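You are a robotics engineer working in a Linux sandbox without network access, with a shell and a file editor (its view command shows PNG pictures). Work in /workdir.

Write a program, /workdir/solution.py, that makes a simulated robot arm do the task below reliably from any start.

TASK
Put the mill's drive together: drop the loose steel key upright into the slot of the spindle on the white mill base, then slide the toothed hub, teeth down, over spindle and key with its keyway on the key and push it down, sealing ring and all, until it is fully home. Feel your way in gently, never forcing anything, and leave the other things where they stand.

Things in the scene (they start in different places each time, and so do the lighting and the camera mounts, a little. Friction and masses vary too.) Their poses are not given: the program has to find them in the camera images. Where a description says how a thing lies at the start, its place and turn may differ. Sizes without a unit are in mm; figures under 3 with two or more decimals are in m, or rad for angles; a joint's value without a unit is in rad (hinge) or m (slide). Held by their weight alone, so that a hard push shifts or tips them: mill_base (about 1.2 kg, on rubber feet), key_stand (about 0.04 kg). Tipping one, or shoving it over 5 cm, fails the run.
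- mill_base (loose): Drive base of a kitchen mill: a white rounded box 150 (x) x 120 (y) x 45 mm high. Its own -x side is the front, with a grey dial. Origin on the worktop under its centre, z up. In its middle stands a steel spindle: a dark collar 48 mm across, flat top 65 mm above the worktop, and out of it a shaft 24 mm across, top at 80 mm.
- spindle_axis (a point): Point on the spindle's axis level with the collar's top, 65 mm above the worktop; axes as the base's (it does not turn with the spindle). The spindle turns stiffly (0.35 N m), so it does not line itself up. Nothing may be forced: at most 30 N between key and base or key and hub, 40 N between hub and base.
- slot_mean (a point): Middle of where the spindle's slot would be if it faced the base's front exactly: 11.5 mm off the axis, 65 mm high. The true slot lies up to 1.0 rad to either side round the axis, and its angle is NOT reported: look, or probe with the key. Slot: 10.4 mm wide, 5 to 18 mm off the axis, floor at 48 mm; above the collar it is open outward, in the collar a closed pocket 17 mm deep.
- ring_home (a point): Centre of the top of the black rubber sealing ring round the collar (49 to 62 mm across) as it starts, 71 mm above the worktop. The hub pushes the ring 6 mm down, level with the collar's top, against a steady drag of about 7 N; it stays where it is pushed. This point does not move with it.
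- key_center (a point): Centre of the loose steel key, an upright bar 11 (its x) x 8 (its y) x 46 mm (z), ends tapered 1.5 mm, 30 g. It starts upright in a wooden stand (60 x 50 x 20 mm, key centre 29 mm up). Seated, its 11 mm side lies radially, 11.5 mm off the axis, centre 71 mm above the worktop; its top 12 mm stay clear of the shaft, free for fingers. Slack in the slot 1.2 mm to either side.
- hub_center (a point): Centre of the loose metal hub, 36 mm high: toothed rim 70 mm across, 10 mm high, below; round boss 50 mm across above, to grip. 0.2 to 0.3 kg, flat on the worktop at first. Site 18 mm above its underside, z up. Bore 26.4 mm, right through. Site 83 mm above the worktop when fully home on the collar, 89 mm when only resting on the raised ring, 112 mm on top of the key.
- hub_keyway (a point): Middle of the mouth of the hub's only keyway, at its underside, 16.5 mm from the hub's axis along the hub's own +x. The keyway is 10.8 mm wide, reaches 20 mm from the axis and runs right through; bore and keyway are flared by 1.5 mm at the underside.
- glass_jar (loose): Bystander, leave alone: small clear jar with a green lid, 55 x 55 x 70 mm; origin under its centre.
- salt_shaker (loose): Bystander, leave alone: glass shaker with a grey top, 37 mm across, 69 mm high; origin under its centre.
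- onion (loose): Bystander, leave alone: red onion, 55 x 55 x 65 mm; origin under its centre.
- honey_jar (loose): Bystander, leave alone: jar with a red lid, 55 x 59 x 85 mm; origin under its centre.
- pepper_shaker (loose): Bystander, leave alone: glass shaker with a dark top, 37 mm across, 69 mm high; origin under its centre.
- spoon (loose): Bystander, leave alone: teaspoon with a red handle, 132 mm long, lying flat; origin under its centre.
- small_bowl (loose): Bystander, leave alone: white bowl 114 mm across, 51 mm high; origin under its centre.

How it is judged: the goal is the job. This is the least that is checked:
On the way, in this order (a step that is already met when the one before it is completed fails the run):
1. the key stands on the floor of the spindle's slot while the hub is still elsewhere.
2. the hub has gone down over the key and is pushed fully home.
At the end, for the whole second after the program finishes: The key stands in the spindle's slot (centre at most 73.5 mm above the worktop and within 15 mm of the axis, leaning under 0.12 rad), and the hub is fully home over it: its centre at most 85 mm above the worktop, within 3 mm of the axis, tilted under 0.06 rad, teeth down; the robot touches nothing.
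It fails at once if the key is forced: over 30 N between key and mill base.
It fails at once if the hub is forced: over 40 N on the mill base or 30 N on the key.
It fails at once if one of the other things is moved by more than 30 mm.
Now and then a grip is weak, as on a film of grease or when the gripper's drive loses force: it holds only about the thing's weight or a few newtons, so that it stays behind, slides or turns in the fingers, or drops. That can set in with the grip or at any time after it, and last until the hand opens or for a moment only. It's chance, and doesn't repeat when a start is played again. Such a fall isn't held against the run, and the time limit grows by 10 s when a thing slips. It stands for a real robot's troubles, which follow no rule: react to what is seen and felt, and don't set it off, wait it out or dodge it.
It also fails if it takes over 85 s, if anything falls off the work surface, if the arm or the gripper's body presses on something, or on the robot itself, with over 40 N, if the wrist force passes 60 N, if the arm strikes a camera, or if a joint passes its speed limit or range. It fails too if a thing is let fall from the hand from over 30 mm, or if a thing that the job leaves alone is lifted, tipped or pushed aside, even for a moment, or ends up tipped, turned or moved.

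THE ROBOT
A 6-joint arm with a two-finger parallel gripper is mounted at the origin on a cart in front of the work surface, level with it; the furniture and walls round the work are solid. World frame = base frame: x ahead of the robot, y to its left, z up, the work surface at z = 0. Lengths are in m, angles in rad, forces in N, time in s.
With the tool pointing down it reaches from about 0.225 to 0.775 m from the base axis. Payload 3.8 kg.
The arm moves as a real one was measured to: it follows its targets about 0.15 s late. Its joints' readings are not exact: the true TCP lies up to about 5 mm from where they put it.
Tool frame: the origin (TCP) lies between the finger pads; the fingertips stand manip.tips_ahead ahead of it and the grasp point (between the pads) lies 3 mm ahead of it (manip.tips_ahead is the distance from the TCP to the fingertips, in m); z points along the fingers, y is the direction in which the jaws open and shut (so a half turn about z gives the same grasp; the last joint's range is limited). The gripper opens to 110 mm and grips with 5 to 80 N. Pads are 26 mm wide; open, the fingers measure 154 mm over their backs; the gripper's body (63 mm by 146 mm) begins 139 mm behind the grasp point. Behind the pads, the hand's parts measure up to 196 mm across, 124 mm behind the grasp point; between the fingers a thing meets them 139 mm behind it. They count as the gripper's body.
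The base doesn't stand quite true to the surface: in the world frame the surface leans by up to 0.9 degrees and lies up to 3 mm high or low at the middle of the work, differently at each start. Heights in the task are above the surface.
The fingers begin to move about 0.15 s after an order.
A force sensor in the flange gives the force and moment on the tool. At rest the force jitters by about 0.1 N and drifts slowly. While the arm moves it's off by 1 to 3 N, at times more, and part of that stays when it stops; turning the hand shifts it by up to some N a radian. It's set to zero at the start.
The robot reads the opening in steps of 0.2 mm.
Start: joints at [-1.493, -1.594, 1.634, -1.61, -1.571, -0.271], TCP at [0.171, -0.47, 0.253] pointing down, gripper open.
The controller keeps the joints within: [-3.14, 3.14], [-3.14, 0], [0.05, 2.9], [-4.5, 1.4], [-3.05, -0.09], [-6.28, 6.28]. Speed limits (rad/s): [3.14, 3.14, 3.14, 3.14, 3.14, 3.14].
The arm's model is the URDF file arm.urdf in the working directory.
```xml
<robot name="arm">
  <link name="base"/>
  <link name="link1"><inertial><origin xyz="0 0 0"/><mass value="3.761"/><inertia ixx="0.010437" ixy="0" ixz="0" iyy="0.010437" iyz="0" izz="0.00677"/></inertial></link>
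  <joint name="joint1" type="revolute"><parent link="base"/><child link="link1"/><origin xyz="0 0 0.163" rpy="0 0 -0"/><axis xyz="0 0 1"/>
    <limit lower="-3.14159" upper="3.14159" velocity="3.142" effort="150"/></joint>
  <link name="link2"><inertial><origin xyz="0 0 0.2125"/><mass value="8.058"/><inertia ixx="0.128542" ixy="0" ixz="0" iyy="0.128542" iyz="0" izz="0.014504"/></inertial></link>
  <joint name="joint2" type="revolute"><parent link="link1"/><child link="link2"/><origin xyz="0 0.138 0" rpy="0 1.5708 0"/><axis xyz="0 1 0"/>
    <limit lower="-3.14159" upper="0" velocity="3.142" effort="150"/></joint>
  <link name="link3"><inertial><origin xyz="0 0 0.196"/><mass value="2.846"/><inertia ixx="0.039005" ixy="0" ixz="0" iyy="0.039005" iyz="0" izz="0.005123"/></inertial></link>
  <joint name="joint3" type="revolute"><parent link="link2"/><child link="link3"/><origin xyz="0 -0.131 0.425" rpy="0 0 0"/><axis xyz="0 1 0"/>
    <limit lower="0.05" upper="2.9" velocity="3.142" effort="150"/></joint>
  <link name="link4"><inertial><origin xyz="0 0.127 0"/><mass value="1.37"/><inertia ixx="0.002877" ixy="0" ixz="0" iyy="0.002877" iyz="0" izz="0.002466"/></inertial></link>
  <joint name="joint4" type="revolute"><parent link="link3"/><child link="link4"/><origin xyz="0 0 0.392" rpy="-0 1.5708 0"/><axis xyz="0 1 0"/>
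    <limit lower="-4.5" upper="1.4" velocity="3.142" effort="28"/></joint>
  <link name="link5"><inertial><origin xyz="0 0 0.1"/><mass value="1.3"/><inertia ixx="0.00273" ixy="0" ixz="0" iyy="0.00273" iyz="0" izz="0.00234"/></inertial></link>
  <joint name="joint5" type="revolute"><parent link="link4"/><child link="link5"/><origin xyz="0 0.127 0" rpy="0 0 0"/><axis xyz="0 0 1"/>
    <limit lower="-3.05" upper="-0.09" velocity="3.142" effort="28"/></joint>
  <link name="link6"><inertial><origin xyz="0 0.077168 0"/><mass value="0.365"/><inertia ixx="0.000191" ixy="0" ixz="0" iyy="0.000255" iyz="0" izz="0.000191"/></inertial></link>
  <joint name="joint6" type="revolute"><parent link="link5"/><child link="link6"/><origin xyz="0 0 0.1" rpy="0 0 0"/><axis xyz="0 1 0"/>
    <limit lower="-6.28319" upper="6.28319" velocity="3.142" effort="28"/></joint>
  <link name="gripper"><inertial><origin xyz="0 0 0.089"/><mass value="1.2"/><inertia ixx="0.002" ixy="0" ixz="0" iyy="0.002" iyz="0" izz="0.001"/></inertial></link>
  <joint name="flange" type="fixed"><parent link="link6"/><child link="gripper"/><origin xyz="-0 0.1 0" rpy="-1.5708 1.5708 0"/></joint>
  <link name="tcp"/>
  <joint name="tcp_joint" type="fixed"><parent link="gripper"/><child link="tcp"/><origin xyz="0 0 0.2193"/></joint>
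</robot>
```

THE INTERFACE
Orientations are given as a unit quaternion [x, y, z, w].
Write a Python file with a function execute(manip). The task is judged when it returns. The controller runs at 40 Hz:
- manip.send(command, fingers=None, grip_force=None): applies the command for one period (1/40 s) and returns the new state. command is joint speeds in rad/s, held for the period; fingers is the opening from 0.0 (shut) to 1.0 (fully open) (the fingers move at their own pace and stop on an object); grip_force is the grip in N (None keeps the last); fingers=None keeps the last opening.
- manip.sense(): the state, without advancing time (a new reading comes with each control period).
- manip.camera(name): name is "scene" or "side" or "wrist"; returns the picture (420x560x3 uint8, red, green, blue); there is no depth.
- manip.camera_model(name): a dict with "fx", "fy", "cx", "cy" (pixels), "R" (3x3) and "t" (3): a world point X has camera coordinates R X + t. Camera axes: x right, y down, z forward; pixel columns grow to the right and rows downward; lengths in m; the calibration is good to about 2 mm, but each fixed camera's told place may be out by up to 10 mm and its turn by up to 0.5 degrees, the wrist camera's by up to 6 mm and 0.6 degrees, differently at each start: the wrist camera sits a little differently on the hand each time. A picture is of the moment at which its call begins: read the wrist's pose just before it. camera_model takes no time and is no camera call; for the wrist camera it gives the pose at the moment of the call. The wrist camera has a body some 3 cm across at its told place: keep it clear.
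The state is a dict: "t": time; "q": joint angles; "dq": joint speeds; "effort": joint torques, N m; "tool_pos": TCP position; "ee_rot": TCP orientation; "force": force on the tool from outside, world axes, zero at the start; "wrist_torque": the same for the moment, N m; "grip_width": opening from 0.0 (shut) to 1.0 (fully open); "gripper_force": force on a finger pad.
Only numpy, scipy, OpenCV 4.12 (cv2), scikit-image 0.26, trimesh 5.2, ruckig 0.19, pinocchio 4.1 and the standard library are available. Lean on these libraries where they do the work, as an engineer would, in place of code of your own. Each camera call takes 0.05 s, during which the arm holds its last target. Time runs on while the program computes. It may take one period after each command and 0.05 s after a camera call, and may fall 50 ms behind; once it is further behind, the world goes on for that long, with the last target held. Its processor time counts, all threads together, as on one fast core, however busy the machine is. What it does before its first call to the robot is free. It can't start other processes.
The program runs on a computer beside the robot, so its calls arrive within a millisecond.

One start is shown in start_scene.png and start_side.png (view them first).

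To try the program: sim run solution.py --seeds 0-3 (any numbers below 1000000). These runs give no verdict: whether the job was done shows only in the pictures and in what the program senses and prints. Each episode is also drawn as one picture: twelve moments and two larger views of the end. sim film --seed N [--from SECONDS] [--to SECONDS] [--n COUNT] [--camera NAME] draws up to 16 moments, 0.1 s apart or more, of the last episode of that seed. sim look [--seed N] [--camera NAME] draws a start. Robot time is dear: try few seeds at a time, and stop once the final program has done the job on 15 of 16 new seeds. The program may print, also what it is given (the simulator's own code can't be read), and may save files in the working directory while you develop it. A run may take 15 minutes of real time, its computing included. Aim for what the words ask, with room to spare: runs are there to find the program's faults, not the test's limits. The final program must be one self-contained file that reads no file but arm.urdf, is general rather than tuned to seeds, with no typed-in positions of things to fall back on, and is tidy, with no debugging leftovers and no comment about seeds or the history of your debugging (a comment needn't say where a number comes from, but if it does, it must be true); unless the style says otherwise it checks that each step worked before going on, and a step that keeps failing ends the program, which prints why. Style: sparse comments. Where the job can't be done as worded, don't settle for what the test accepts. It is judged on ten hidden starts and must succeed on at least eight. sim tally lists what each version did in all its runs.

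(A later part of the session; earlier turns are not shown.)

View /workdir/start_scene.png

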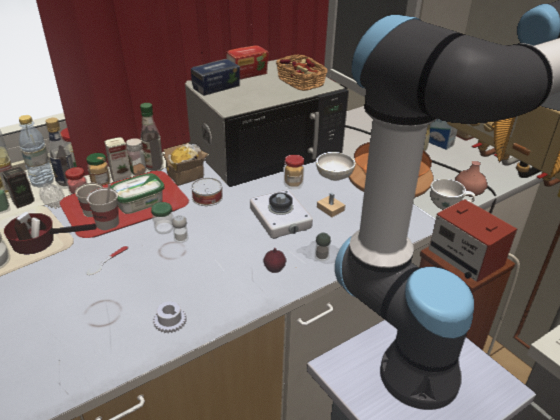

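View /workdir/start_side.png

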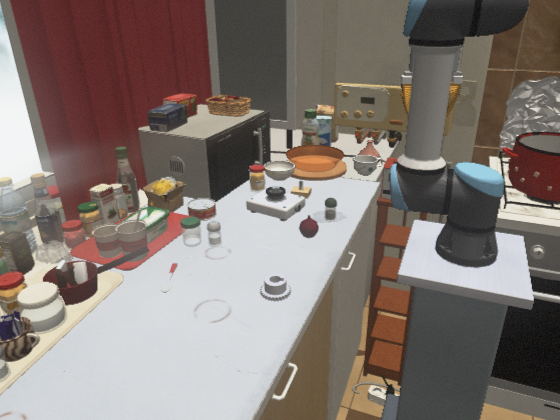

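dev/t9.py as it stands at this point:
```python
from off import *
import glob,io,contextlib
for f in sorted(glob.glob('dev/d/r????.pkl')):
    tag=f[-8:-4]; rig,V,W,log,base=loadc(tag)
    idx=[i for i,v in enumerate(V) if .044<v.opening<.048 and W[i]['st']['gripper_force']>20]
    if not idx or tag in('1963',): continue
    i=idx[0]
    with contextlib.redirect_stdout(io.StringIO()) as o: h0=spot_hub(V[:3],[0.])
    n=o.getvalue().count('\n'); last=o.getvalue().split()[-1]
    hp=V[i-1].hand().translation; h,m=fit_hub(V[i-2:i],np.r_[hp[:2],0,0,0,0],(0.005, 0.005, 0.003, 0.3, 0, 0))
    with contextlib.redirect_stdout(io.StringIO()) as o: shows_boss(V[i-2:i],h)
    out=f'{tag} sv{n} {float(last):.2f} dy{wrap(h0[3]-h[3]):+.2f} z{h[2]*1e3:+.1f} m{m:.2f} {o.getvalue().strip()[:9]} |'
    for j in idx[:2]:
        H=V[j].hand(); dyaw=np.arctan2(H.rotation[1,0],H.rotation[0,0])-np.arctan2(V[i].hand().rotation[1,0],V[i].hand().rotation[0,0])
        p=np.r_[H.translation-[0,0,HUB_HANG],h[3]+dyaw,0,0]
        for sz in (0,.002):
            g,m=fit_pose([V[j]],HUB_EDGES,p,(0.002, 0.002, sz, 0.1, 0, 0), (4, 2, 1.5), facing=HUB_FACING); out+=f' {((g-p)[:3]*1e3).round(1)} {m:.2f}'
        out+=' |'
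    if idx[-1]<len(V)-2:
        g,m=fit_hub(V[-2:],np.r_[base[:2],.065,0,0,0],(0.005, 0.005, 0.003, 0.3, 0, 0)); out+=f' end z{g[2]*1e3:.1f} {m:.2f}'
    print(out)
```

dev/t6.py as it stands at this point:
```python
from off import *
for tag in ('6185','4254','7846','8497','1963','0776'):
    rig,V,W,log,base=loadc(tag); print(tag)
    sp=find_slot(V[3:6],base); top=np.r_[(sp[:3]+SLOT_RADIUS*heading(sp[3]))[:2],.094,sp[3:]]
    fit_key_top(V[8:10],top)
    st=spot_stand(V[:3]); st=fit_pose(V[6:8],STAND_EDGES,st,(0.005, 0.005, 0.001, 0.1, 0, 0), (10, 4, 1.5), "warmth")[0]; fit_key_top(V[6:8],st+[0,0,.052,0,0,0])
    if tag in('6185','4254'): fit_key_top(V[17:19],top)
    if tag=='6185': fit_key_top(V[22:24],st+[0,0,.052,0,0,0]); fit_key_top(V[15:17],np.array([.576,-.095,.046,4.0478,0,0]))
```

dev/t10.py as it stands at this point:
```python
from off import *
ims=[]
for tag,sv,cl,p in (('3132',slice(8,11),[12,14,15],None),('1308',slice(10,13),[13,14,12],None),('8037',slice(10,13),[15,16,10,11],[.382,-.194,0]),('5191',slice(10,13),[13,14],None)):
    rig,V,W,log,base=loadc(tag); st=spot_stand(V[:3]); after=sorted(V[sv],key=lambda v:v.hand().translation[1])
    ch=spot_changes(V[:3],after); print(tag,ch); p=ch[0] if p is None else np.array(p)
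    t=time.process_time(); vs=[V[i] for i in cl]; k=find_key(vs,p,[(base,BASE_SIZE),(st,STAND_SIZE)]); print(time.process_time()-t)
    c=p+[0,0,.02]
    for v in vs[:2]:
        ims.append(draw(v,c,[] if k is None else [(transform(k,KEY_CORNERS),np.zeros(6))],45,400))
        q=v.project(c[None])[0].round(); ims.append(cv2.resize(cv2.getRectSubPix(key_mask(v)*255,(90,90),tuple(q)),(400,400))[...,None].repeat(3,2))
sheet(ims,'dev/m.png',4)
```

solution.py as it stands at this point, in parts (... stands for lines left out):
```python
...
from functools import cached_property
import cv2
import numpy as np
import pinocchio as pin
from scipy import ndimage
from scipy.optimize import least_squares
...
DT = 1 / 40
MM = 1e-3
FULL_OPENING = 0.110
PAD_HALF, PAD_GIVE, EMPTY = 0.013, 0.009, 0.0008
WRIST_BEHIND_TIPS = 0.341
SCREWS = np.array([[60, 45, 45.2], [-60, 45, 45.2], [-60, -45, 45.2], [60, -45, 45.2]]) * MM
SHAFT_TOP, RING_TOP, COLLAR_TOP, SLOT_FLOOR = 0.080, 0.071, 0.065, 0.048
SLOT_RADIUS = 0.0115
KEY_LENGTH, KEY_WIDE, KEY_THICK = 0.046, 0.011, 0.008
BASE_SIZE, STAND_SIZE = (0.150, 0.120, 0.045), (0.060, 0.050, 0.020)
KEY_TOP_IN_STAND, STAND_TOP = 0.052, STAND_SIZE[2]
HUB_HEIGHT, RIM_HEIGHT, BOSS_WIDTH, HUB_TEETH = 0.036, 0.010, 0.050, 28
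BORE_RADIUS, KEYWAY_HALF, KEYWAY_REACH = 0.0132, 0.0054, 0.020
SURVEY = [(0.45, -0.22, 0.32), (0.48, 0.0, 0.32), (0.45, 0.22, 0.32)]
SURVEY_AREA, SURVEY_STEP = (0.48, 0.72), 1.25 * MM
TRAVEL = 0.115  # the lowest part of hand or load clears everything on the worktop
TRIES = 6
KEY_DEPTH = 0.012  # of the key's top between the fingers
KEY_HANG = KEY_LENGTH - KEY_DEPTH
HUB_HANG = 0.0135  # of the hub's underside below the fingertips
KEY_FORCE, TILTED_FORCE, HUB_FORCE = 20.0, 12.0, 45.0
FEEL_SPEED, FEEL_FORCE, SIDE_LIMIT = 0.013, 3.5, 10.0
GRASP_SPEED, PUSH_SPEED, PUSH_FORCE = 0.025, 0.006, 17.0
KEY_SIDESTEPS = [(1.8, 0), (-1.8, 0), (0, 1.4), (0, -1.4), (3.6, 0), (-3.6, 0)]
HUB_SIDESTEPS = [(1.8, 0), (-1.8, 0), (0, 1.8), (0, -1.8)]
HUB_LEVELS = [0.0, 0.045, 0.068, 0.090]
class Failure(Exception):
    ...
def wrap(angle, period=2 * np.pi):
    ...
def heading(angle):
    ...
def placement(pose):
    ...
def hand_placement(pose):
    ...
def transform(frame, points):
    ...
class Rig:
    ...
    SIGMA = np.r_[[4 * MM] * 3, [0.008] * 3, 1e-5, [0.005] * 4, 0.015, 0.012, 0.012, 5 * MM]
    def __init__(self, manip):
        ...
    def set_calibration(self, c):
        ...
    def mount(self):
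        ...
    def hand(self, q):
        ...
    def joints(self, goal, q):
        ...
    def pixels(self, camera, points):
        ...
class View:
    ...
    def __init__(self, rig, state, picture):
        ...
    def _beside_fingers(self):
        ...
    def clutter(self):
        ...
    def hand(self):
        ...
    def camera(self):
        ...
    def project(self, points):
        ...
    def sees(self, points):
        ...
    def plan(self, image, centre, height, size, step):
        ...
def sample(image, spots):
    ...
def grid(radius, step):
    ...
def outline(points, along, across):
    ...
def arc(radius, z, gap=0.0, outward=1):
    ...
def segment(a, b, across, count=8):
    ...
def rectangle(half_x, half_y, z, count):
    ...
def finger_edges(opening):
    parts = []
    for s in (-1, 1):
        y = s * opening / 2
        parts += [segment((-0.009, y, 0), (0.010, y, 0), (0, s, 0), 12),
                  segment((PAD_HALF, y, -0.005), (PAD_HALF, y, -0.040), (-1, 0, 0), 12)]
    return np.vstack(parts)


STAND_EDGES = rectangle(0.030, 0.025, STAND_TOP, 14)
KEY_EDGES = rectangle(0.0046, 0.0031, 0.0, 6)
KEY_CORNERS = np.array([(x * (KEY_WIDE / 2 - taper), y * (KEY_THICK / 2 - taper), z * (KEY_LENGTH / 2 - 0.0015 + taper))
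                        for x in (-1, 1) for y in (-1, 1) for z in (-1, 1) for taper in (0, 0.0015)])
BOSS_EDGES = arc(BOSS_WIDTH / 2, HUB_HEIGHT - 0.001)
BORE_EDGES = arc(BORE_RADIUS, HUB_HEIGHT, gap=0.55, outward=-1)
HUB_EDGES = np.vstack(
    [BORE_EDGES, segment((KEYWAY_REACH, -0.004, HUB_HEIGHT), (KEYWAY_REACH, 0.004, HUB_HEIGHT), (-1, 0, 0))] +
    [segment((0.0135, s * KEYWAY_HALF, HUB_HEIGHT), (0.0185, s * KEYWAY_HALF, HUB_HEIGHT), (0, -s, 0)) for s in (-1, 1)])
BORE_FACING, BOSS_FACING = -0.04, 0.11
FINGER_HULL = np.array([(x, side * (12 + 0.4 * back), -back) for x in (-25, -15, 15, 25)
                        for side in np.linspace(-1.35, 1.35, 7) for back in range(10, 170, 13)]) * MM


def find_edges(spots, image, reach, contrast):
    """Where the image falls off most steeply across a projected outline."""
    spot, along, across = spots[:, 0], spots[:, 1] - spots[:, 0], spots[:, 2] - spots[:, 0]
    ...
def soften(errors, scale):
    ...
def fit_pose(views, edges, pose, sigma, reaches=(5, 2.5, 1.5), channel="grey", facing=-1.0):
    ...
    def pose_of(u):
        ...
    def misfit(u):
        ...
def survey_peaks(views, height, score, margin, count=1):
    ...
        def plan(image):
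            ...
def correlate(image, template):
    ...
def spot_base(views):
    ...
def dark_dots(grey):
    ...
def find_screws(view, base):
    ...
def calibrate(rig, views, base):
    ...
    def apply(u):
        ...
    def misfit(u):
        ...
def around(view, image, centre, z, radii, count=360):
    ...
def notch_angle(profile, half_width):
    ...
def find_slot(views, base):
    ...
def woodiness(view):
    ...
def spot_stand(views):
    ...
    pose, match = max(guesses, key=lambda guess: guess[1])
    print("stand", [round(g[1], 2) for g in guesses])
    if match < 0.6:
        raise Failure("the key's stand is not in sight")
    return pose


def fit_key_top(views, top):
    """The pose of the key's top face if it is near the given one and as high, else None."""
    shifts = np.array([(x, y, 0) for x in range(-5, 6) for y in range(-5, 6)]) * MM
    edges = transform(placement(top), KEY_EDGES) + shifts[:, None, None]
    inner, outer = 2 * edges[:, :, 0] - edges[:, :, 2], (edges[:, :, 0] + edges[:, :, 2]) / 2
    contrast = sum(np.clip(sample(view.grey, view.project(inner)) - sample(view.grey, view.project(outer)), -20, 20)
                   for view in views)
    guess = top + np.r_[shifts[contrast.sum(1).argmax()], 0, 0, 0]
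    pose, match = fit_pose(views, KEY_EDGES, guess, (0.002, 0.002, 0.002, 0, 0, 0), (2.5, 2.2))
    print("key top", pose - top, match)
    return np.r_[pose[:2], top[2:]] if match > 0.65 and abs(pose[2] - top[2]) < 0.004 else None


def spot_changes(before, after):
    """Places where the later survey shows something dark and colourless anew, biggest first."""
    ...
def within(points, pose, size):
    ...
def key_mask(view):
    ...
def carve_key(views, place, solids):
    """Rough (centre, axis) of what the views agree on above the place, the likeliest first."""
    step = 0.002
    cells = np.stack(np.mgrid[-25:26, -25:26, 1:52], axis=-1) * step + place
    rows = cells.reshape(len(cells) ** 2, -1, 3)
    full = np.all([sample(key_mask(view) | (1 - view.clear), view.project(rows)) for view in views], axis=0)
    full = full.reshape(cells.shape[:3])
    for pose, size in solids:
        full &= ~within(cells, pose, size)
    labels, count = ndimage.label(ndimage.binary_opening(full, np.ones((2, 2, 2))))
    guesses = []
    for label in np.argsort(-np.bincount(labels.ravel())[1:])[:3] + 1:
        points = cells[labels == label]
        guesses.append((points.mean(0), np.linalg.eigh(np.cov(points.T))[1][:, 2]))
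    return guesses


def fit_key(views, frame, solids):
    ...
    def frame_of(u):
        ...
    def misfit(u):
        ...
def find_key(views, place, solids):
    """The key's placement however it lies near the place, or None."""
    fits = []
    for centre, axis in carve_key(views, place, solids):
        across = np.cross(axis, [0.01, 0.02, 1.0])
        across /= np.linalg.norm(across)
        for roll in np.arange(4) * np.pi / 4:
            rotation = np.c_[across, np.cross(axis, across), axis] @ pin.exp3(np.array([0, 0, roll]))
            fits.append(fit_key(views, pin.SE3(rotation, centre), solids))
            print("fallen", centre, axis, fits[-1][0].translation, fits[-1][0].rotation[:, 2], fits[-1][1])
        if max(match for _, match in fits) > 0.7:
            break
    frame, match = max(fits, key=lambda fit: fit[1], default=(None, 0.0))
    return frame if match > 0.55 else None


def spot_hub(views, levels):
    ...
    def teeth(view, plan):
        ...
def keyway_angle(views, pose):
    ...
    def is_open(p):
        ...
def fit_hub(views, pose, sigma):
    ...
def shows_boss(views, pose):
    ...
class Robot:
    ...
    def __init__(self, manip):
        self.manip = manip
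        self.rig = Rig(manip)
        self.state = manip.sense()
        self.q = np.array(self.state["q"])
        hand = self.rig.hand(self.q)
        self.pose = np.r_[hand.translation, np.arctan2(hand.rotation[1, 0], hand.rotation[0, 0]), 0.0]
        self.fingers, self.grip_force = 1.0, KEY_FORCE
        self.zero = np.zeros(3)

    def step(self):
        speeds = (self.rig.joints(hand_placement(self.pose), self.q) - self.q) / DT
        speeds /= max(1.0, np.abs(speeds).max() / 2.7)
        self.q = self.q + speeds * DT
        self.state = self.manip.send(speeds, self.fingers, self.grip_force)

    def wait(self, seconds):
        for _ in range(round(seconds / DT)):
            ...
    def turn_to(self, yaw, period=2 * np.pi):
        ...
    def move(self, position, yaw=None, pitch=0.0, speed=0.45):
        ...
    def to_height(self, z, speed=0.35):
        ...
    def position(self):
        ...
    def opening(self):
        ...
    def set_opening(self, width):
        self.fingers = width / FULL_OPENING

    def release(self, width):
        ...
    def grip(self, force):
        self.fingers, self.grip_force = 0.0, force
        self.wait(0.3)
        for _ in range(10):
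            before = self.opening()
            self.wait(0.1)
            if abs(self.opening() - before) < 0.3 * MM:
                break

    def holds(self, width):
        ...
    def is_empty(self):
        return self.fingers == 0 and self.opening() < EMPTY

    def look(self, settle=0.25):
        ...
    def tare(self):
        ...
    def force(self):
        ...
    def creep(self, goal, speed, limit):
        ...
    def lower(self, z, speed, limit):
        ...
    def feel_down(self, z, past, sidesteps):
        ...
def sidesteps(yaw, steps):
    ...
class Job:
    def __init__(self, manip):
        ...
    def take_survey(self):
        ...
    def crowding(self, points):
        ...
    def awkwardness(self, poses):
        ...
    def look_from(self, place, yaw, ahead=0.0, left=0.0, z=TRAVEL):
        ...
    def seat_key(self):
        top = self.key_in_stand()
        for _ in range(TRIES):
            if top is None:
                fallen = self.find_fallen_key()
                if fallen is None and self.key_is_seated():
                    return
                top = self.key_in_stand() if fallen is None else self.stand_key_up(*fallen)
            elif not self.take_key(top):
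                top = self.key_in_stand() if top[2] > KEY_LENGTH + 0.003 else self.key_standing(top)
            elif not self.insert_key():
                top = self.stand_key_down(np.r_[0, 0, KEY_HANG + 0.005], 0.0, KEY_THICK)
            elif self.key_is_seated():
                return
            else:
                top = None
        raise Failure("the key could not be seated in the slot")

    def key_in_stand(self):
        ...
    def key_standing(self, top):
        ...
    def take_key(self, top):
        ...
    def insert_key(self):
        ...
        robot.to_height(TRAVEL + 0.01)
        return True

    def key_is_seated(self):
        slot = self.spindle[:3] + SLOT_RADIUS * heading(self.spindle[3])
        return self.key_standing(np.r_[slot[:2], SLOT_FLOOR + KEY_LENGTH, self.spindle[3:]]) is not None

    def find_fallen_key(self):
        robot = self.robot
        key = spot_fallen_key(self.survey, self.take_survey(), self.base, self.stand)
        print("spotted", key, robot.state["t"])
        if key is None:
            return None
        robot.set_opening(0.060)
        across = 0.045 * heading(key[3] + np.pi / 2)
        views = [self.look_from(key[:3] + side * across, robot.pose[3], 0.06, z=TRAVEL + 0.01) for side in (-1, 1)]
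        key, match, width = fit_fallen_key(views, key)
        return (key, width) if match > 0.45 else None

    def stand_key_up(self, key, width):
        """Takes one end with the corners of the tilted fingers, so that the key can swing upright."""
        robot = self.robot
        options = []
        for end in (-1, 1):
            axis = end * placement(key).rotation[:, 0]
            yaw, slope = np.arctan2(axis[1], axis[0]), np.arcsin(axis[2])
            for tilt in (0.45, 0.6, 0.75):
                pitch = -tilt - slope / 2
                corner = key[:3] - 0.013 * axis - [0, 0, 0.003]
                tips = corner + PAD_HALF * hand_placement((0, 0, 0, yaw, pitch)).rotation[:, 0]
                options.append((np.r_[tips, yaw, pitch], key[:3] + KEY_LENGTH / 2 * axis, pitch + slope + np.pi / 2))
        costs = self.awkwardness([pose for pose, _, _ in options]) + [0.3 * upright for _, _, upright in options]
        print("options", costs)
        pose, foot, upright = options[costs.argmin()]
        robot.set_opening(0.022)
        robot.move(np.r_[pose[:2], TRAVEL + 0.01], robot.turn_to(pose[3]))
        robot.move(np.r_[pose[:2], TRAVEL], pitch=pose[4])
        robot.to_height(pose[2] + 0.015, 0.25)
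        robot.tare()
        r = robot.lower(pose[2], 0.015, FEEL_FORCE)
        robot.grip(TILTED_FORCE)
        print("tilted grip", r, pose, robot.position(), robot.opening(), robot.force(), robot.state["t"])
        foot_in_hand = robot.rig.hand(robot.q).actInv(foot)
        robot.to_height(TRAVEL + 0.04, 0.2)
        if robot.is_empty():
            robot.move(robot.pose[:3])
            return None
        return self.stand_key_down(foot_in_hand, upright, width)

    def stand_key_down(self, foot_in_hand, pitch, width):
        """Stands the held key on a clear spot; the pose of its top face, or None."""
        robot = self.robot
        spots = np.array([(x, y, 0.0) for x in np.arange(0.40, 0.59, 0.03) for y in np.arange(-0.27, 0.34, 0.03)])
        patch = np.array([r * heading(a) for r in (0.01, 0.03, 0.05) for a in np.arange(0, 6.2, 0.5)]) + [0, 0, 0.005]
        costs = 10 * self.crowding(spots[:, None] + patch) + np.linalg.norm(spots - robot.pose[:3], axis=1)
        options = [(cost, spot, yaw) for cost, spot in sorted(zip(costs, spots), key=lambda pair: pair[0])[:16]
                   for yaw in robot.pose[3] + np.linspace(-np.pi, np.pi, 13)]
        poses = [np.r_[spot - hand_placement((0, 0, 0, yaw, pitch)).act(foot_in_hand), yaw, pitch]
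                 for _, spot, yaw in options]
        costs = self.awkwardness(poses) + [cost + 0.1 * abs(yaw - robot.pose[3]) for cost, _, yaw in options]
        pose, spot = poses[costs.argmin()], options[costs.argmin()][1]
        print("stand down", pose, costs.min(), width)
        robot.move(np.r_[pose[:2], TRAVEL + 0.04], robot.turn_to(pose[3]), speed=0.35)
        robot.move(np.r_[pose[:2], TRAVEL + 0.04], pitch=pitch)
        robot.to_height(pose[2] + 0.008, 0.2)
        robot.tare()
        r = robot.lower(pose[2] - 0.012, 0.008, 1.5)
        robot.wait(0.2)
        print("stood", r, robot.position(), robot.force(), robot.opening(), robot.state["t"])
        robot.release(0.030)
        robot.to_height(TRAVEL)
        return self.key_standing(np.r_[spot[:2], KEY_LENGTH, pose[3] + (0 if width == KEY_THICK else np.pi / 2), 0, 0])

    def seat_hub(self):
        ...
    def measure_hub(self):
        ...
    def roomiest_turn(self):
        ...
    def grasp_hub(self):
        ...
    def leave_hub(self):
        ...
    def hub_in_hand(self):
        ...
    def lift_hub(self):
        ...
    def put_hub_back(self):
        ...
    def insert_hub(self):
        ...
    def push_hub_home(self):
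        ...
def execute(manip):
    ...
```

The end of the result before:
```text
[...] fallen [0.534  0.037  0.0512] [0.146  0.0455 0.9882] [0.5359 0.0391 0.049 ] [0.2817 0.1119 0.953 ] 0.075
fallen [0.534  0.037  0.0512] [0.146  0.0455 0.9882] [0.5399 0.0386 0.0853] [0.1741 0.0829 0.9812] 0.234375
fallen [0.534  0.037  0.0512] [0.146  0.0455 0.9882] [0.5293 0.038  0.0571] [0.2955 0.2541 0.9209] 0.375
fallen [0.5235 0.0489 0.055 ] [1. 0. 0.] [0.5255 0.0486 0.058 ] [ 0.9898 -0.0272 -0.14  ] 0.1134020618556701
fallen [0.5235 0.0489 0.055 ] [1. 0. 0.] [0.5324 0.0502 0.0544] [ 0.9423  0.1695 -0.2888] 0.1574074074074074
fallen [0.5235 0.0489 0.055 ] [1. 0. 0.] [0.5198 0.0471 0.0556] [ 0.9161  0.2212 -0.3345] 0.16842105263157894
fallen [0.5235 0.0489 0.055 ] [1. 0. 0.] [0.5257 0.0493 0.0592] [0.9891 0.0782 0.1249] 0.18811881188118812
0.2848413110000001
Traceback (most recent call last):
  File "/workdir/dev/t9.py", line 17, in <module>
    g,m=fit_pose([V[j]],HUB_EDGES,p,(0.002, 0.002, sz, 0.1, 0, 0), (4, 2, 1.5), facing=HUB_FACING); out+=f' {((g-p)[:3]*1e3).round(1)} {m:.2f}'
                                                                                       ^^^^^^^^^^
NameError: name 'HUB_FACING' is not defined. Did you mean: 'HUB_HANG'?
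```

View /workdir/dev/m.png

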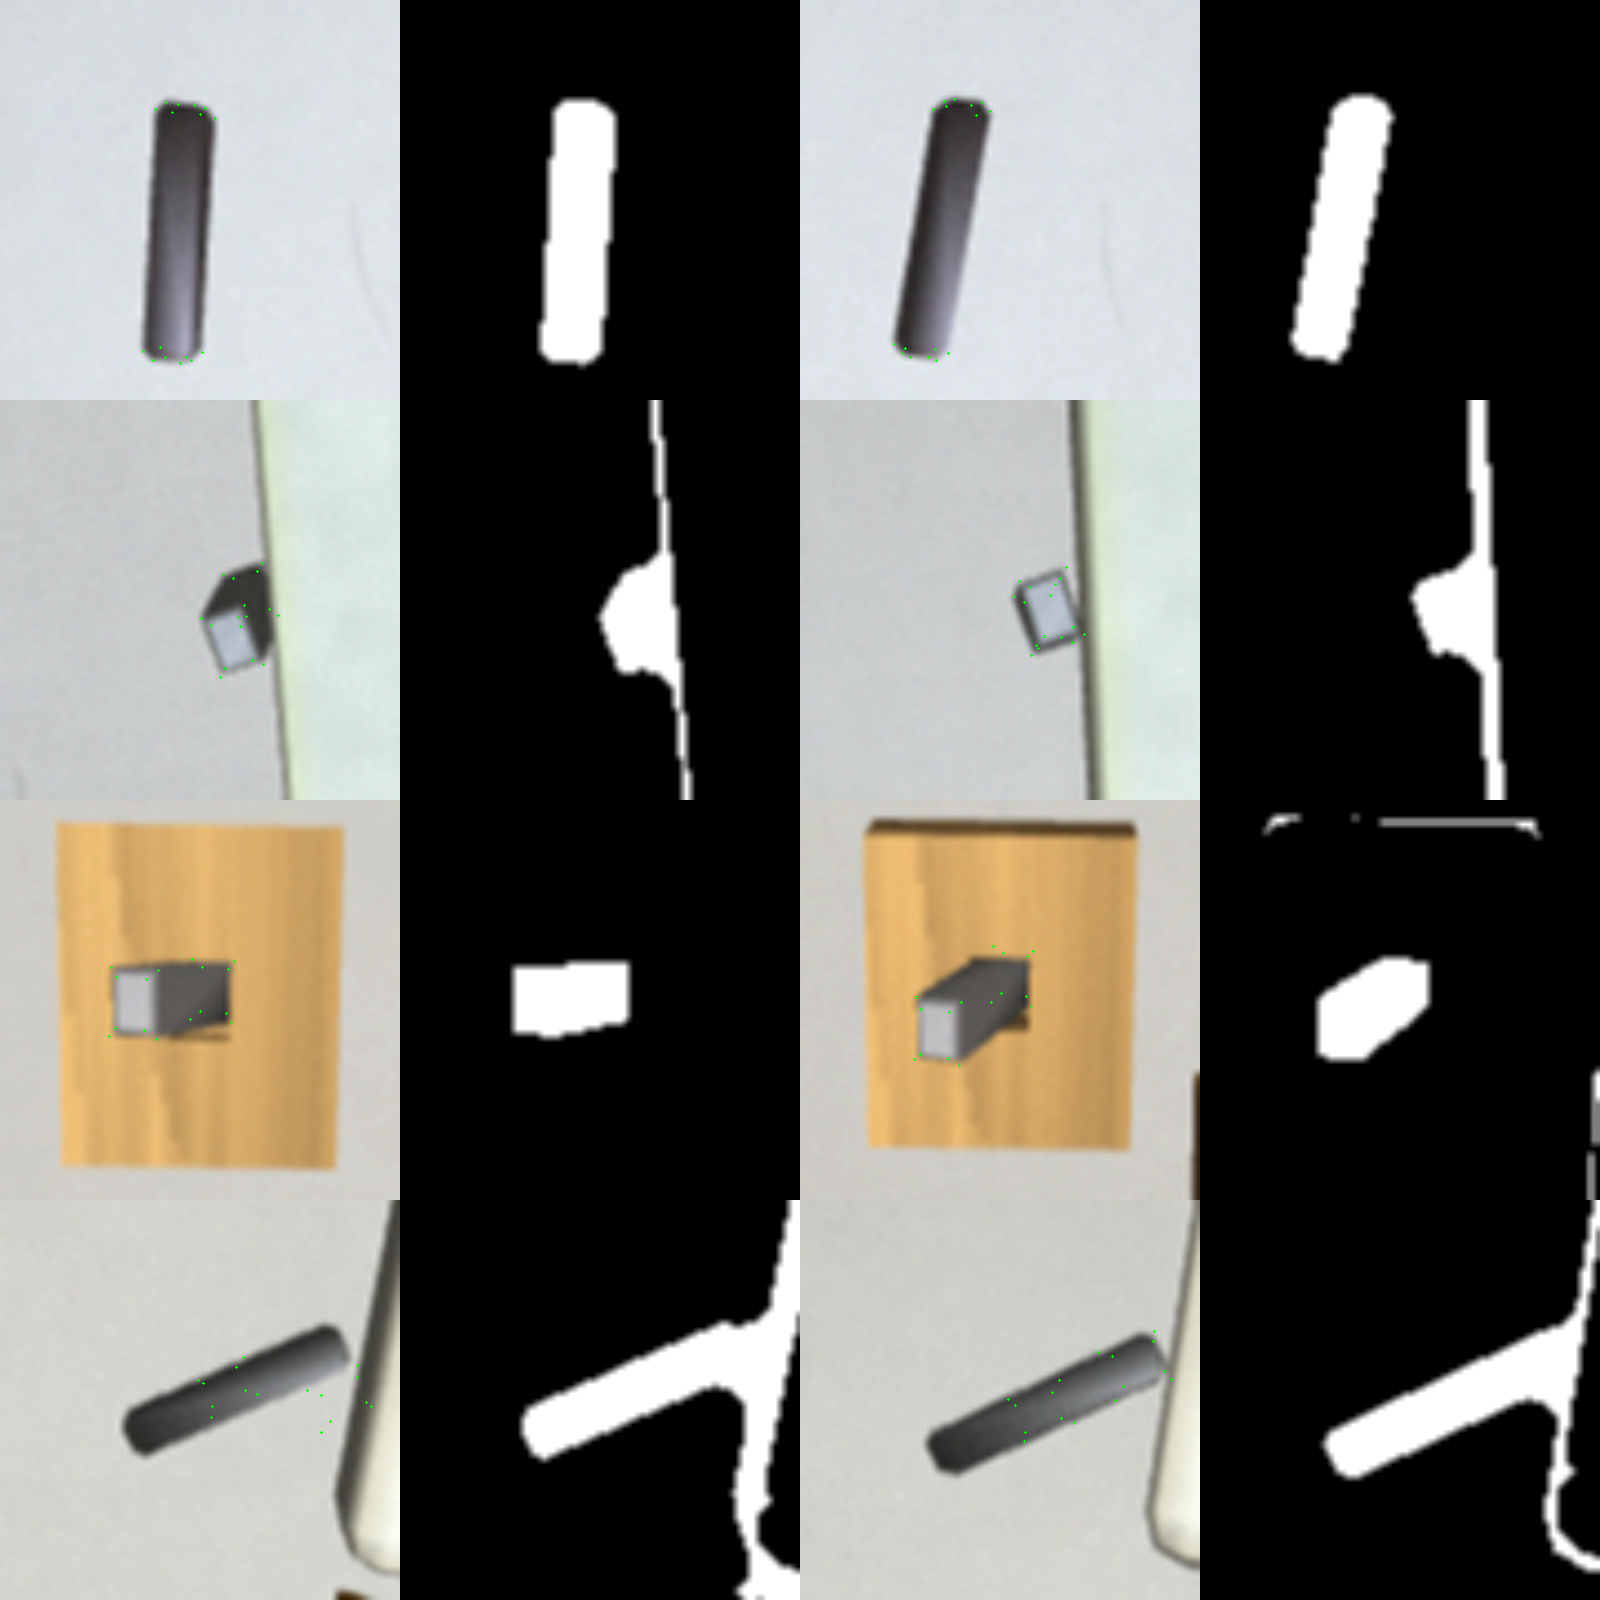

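```bash
cd /workdir; python3 - <<'E'
s=open('solution.py').read()
def rep(a,b,n=1):
    global s
    assert s.count(a)>=1,a
    s=s.replace(a,b)
rep('''        points = cells[labels == label]
        guesses.append((points.mean(0), np.linalg.eigh(np.cov(points.T))[1][:, 2]))
''','''        points = cells[labels == label]
        lowest = points[points[:, 2] < points[:, 2].min() + 0.009]
        guesses += [(lowest.mean(0), np.r_[np.linalg.eigh(np.cov(lowest[:, :2].T))[1][:, 1], 0.0]),
                    (points.mean(0), np.linalg.eigh(np.cov(points.T))[1][:, 2]),
                    (lowest.mean(0) + [0, 0, 0.018], np.array([0, 0, 1.0]))]
''')
rep('''    """Rough (centre, axis) of what the views agree on above the place, the likeliest first."""''',
    '''    """Guesses (centre, axis) for what all views show above the place: lying, leaning, upright."""''')
rep("labels, count = ndimage","labels, _ = ndimage")
rep("for roll in np.arange(4) * np.pi / 4:","for roll in np.arange(3) * np.pi / 3:")
rep("for _, match in fits) > 0.7:","for _, match in fits) > 0.85:")
rep("return frame if match > 0.55 else None",'''return frame if match > 0.62 else None


def key_grasps(key):
    """Ways to take an end of the key: (cost, hand pose, key's foot, pitch that stands it upright).

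    A key that does not point upward is taken by the corners of the tilted fingers.
    """
    faces = key.rotation[:, :2].T
    for axis in (end * key.rotation[:, 2] for end in (-1, 1) if end * key.rotation[2, 2] < 0.3):
        yaws = [np.arctan2(way[1], way[0]) + turn for way in (axis, *faces) for turn in (0, np.pi)]
        for yaw in (yaw for yaw in yaws if abs(heading(yaw + np.pi / 2) @ axis) < 0.08):
            twist = 1 - np.abs(faces @ heading(yaw + np.pi / 2)).max()
            in_line = np.arctan2(-axis @ heading(yaw), -axis[2])
            for swing in (swing for swing in (0.0, 0.3, 0.55, 0.8, 0.95, 1.1) if abs(in_line + swing) < 0.82):
                outward, pad = (hand_placement((0, 0, 0, yaw, in_line + s)).rotation[:, 0] for s in (0, swing))
                to_corner = PAD_HALF * pad - 0.003 * outward - 0.002 * axis
                tips = key.translation - (KEY_LENGTH / 2 - KEY_DEPTH) * axis + min(swing / 0.8, 1) * to_corner
                yield 3 * twist + 0.3 * swing, np.r_[tips, yaw, in_line + swing], key.translation + KEY_LENGTH / 2 * axis, swing''')
a=s.index("def fit_key_top"); b=s.index("    pose, match = fit_pose(views, KEY_EDGES, guess")
s=s[:a]+'''def fit_key_top(views, top):
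    """The pose of the key's top face if it is near the given one and as high, else None."""
    guesses = top + np.array([(x * MM, y * MM, 0, turn, 0, 0)
                              for x in range(-5, 6) for y in range(-5, 6) for turn in (0, np.pi / 2)])
    edges = np.array([transform(placement(guess), KEY_EDGES) for guess in guesses])
    inner, outer = 2 * edges[:, :, 0] - edges[:, :, 2], (edges[:, :, 0] + edges[:, :, 2]) / 2
    contrast = sum(np.clip(sample(view.grey, view.project(inner)) - sample(view.grey, view.project(outer)), -20, 20)
                   for view in views)
    guess = guesses[contrast.sum(1).argmax()]
'''+s[b:]
rep("np.r_[pose[:2], top[2:]] if","np.r_[pose[:2], guess[2:]] if")
rep('''        self.zero = np.zeros(3)

''','''        self.zero = np.zeros(3)
        self.gripping, self.last_held = False, None

''')
rep('''self.fingers, self.grip_force)
''','''self.fingers, self.grip_force)
        if self.gripping and not self.is_empty():
            self.last_held = self.position() * [1, 1, 0]
''')
rep("        self.fingers = width / FULL_OPENING","        self.fingers, self.gripping = width / FULL_OPENING, False")
rep("self.fingers, self.grip_force = 0.0, force","self.fingers, self.grip_force, self.gripping = 0.0, force, True")
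rep("return self.fingers == 0 and self.opening() < EMPTY","return self.gripping and self.opening() < EMPTY")
rep('''                fallen = self.find_fallen_key()
                if fallen is None and self.key_is_seated():
                    return
                top = self.key_in_stand() if fallen is None else self.stand_key_up(*fallen)
''','''                fallen = self.find_fallen_key()
                if fallen is not None:
                    top = self.stand_key_up(fallen)
                elif self.key_is_seated():
                    return
                else:
                    raise Failure("the key is lost from sight")
''')
rep("KEY_HANG + 0.005], 0.0, KEY_THICK)","KEY_HANG + 0.005], 0.0)")
a=s.index("    def find_fallen_key"); b=s.index("        robot.set_opening(0.022)")
s=s[:a]+'''    def places_to_search(self):
        if self.robot.last_held is not None:
            yield self.robot.last_held
        yield from spot_changes(self.survey, self.take_survey())[:1]
        yield self.stand[:3] * [1, 1, 0]

    def find_fallen_key(self):
        solids = [(self.base, np.add(BASE_SIZE, (0.003, 0.003, 0))), (self.stand, STAND_SIZE)]
        for place in self.places_to_search():
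            print("search", place, self.robot.state["t"])
            self.robot.set_opening(0.090)
            yaw = self.robot.turn_to(np.pi if place[0] > 0.45 else 0.0)
            views = [self.look_from(place, yaw, ahead, left, TRAVEL + 0.02)
                     for ahead, left in ((0.01, 0.0), (0.11, 0.07), (0.11, -0.07))]
            key = find_key(views, place, solids)
            if key is not None:
                return key
        return None

    def stand_key_up(self, key):
        robot = self.robot
        costs, poses, feet, swings = zip(*key_grasps(key))
        best = (self.awkwardness(poses) + costs).argmin()
        print("options", self.awkwardness(poses) + costs)
        pose, foot, upright = poses[best], feet[best], swings[best]
'''+s[b:]
rep("self.stand_key_down(foot_in_hand, upright, width)","self.stand_key_down(foot_in_hand, upright)")
rep("def stand_key_down(self, foot_in_hand, pitch, width):","def stand_key_down(self, foot_in_hand, pitch):")
rep(", costs.min(), width)",", costs.min())")
rep("pose[3] + (0 if width == KEY_THICK else np.pi / 2), 0, 0]","pose[3], 0, 0]")
rep("robot.to_height(pose[2] + 0.015, 0.25)","robot.to_height(pose[2] + 0.020, 0.25)")
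rep("range(10, 170, 13)","range(3, 170, 13)")
open('solution.py','w').write(s)
E
sed -i 's/HUB_FACING/BORE_FACING/' dev/t9.py; python3 dev/t9.py | cut -c1-170; python3 dev/t6.py | grep -v stand; python3 dev/t10.py | awk '/^fallen/{n++; if($NF>b){b=$NF;l=$0}; next} {if(n)print n,l; n=0;b=0; print}'
```

```text
0557 sv1 1.00 dy+0.00 z-0.5 m1.00 boss 0.75 | [0.1 0.  0. ] 1.00 [ 0.   0.  -0.2] 1.00 | [ 0.1 -0.   0. ] 1.00 [ 0.  -0.  -0.2] 1.00 | end z65.0 1.00
0776 sv1 1.00 dy+0.01 z-0.1 m1.00 boss 0.68 | [-0. -0.  0.] 1.00 [ 0.2 -0.1  0.4] 1.00 | [ 0. -0.  0.] 1.00 [0.2 0.1 0.5] 1.00 | end z64.6 1.00
1804 sv2 1.00 dy+0.01 z+0.2 m0.98 boss 0.75 | [ 0.1 -0.   0. ] 1.00 [ 0.1 -0.1  0.1] 1.00 | [ 0.1 -0.   0. ] 1.00 [0.2 0.  0.2] 1.00 | end z65.3 1.00
1936 sv1 1.00 dy-0.00 z+0.4 m1.00 boss 0.75 | [0. 0. 0.] 1.00 [0.1 0.1 0.2] 1.00 | [-0. -0.  0.] 1.00 [0.2 0.1 0.4] 1.00 | end z65.2 1.00
1951 sv1 1.00 dy-0.01 z+0.8 m0.89 boss 0.68 | [ 0.1 -0.1  0. ] 0.90 [ 0.1 -0.1 -0.1] 0.90 | [ 0.1 -0.1  0. ] 0.93 [ 0.1 -0.2  0.1] 0.93 | end z65.6 0.97
2167 sv1 1.00 dy+0.01 z-1.1 m1.00 boss 0.75 | [-0.3  0.1  0. ] 1.00 [ 0.1 -0.   0.8] 1.00 | end z64.7 0.33
3686 sv1 1.00 dy-0.00 z-0.6 m1.00 boss 0.68 | [-0.1  0.   0. ] 1.00 [0.2 0.  0.5] 1.00 | [-0.1  0.   0. ] 1.00 [0.2 0.  0.5] 1.00 | end z65.1 1.00
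4254 sv1 1.00 dy+0.01 z-1.6 m1.00 boss 0.75 | [-0.2 -0.1  0. ] 1.00 [-0.1 -0.1  0.2] 1.00 | [-0.2  0.1  0. ] 1.00 [-0.  -0.1  0.5] 1.00 | end z65.4 1.00
4398 sv1 1.00 dy+0.01 z-1.3 m0.99 boss 0.68 | [-0.2 -0.   0. ] 1.00 [ 0.4 -0.   1.3] 1.00 | [-0.1  0.1  0. ] 1.00 [ 0.3 -0.4  1.3] 1.00 | end z64.8 1.00
5191 sv1 1.00 dy+0.01 z-0.6 m0.97 boss 0.68 | [-0.2  0.   0. ] 1.00 [-0.1  0.   0.4] 1.00 | [-0.1  0.2  0. ] 1.00 [0.1 0.  0.5] 1.00 | end z65.5 1.00
5698 sv2 1.00 dy-0.01 z-0.9 m0.98 boss 0.75 | [-0.1  0.2  0. ] 1.00 [0.1 0.1 0.3] 1.00 | [-0.   0.2  0. ] 1.00 [0.1 0.  0.3] 1.00 | end z64.9 0.98
5865 sv1 1.00 dy-0.00 z+1.3 m1.00 boss 0.75 | [-0.1  0.1  0. ] 1.00 [-0.2  0.2 -0.2] 1.00 |
6008 sv1 1.00 dy-0.00 z+0.6 m1.00 boss 0.68 | [-0.1 -0.1  0. ] 1.00 [-0.1 -0.1  0.2] 1.00 | [-0.1 -0.2  0. ] 1.00 [-0.  -0.1  0.2] 1.00 | end z65.4 1.00
6680 sv1 1.00 dy+0.00 z+0.7 m0.98 boss 0.75 | [ 0.1 -0.   0. ] 1.00 [-0.  -0.  -0.2] 1.00 | [ 0.  -0.1  0. ] 1.00 [-0.  -0.  -0.1] 1.00 | end z65.7 1.00
6728 sv1 1.00 dy+0.01 z-0.6 m0.99 boss 0.75 | [-0.2  0.1  0. ] 1.00 [-0.1  0.1  0.3] 1.00 | [-0.2 -0.1  0. ] 1.00 [-0.1 -0.   0.3] 1.00 | end z64.7 1.00
7464 sv1 1.00 dy-0.00 z-1.3 m0.99 boss 0.75 | [-0.2  0.   0. ] 1.00 [0.2 0.  0.8] 1.00 | [-0.2  0.1  0. ] 1.00 [ 0.2 -0.   0.7] 1.00 | end z64.7 1.00
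7846 sv1 1.00 dy+0.00 z+0.5 m0.98 boss 0.75 | [0. 0. 0.] 1.00 [0.1 0.  0.1] 1.00 | [0. 0. 0.] 1.00 [0.1 0.  0.1] 1.00 | end z65.0 1.00
8116 sv1 1.00 dy+0.01 z-0.6 m1.00 boss 0.75 | [-0.1  0.1  0. ] 1.00 [-0.1  0.1  0.2] 1.00 | end z68.7 0.26
8299 sv1 1.00 dy-0.06 z+1.0 m1.00 boss 0.68 | [0.1 0.  0. ] 1.00 [-0.1 -0.1 -0.4] 1.00 | [ 0. -0.  0.] 1.00 [-0.1 -0.  -0.3] 1.00 | end z65.6 1.00
8497 sv1 1.00 dy-0.00 z+0.2 m0.99 boss 0.75 | [-0.3  0.2  0. ] 1.00 [-0.3  0.2  0. ] 1.00 | [-0.4 -0.1  0. ] 1.00 [-0.3 -0.1  0.2] 1.00 | end z65.6 1.00
9738 sv1 1.00 dy+0.00 z+1.2 m1.00 boss 0.75 | [-0.1 -0.1  0. ] 1.00 [-0.1 -0.1  0.1] 1.00 | end z64.5 0.19
6185
key top [ 0.0048 -0.005   0.0001  0.      0.      0.    ] 0.2708333333333333
key top [-0.0002  0.0001 -0.0013  0.      0.      0.    ] 1.0
key top [-0.0001 -0.0002  0.0002  0.      0.      0.    ] 1.0
key top [ 0.0011 -0.0013  0.0051  1.5708  0.      0.    ] 0.4166666666666667
key top [ 0.0025  0.0031 -0.0023  0.      0.      0.    ] 1.0
4254
key top [-0.0023 -0.0059 -0.      0.      0.      0.    ] 0.25
key top [-0.0001  0.0001 -0.0009  0.      0.      0.    ] 1.0
key top [-0.0001  0.0001 -0.0008  0.      0.      0.    ] 1.0
7846
key top [ 0.0002  0.0001 -0.0007  0.      0.      0.    ] 1.0
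key top [-0.0001  0.0002 -0.0011  0.      0.      0.    ] 0.9375
8497
key top [ 0.0002 -0.     -0.0001  0.      0.      0.    ] 1.0
key top [-0.      0.0001 -0.0011  0.      0.      0.    ] 1.0
1963
key top [ 0.0003  0.0002 -0.0003  0.      0.      0.    ] 1.0
key top [ 0.      0.0001 -0.0017  0.      0.      0.    ] 1.0
0776
key top [ 0.0002  0.0004 -0.0003  0.      0.      0.    ] 1.0
key top [ 0.0001  0.0001 -0.0017  0.      0.      0.    ] 1.0
stand [np.float64(1.0)]
3132 [array([0.4305, 0.2321, 0.    ]), array([0.4311, 0.2397, 0.    ])]
3 fallen [0.4249 0.2395 0.0059] [-0.9927  0.1206  0.    ] [0.4248 0.2394 0.0061] [-0.9933  0.1158 -0.0022] 0.9947368421052631
0.11889718500000002
stand [np.float64(1.0)]
1308 [array([ 0.5047, -0.0512,  0.    ]), array([ 0.5031, -0.0569,  0.    ]), array([ 0.5057, -0.0559,  0.    ])]
27 fallen [ 0.5023 -0.0602  0.0259] [-0.0112 -0.005   0.9999] [ 0.5022 -0.0593  0.0254] [-0.0013 -0.004   1.    ] 0.796875
1.081797522
stand [np.float64(1.0)]
8037 []
9 fallen [ 0.3848 -0.1895  0.0358] [-0.1161 -0.2705 -0.9557] [ 0.3844 -0.191   0.0291] [-0.0688 -0.2579 -0.9637] 0.823170731707317
0.3639404309999996
stand [np.float64(1.0)]
5191 [array([0.5485, 0.0779, 0.    ]), array([0.5493, 0.0712, 0.    ]), array([0.5452, 0.0705, 0.    ]), array([ 0.2871, -0.0309,  0.    ]), array([ 0.2871, -0.4692,  0.    ])]
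27 fallen [0.5484 0.0695 0.006 ] [-0.3802  0.9249  0.    ] [0.5481 0.0711 0.0052] [-0.4026  0.9151  0.0225] 0.796875
0.7408759570000001
```

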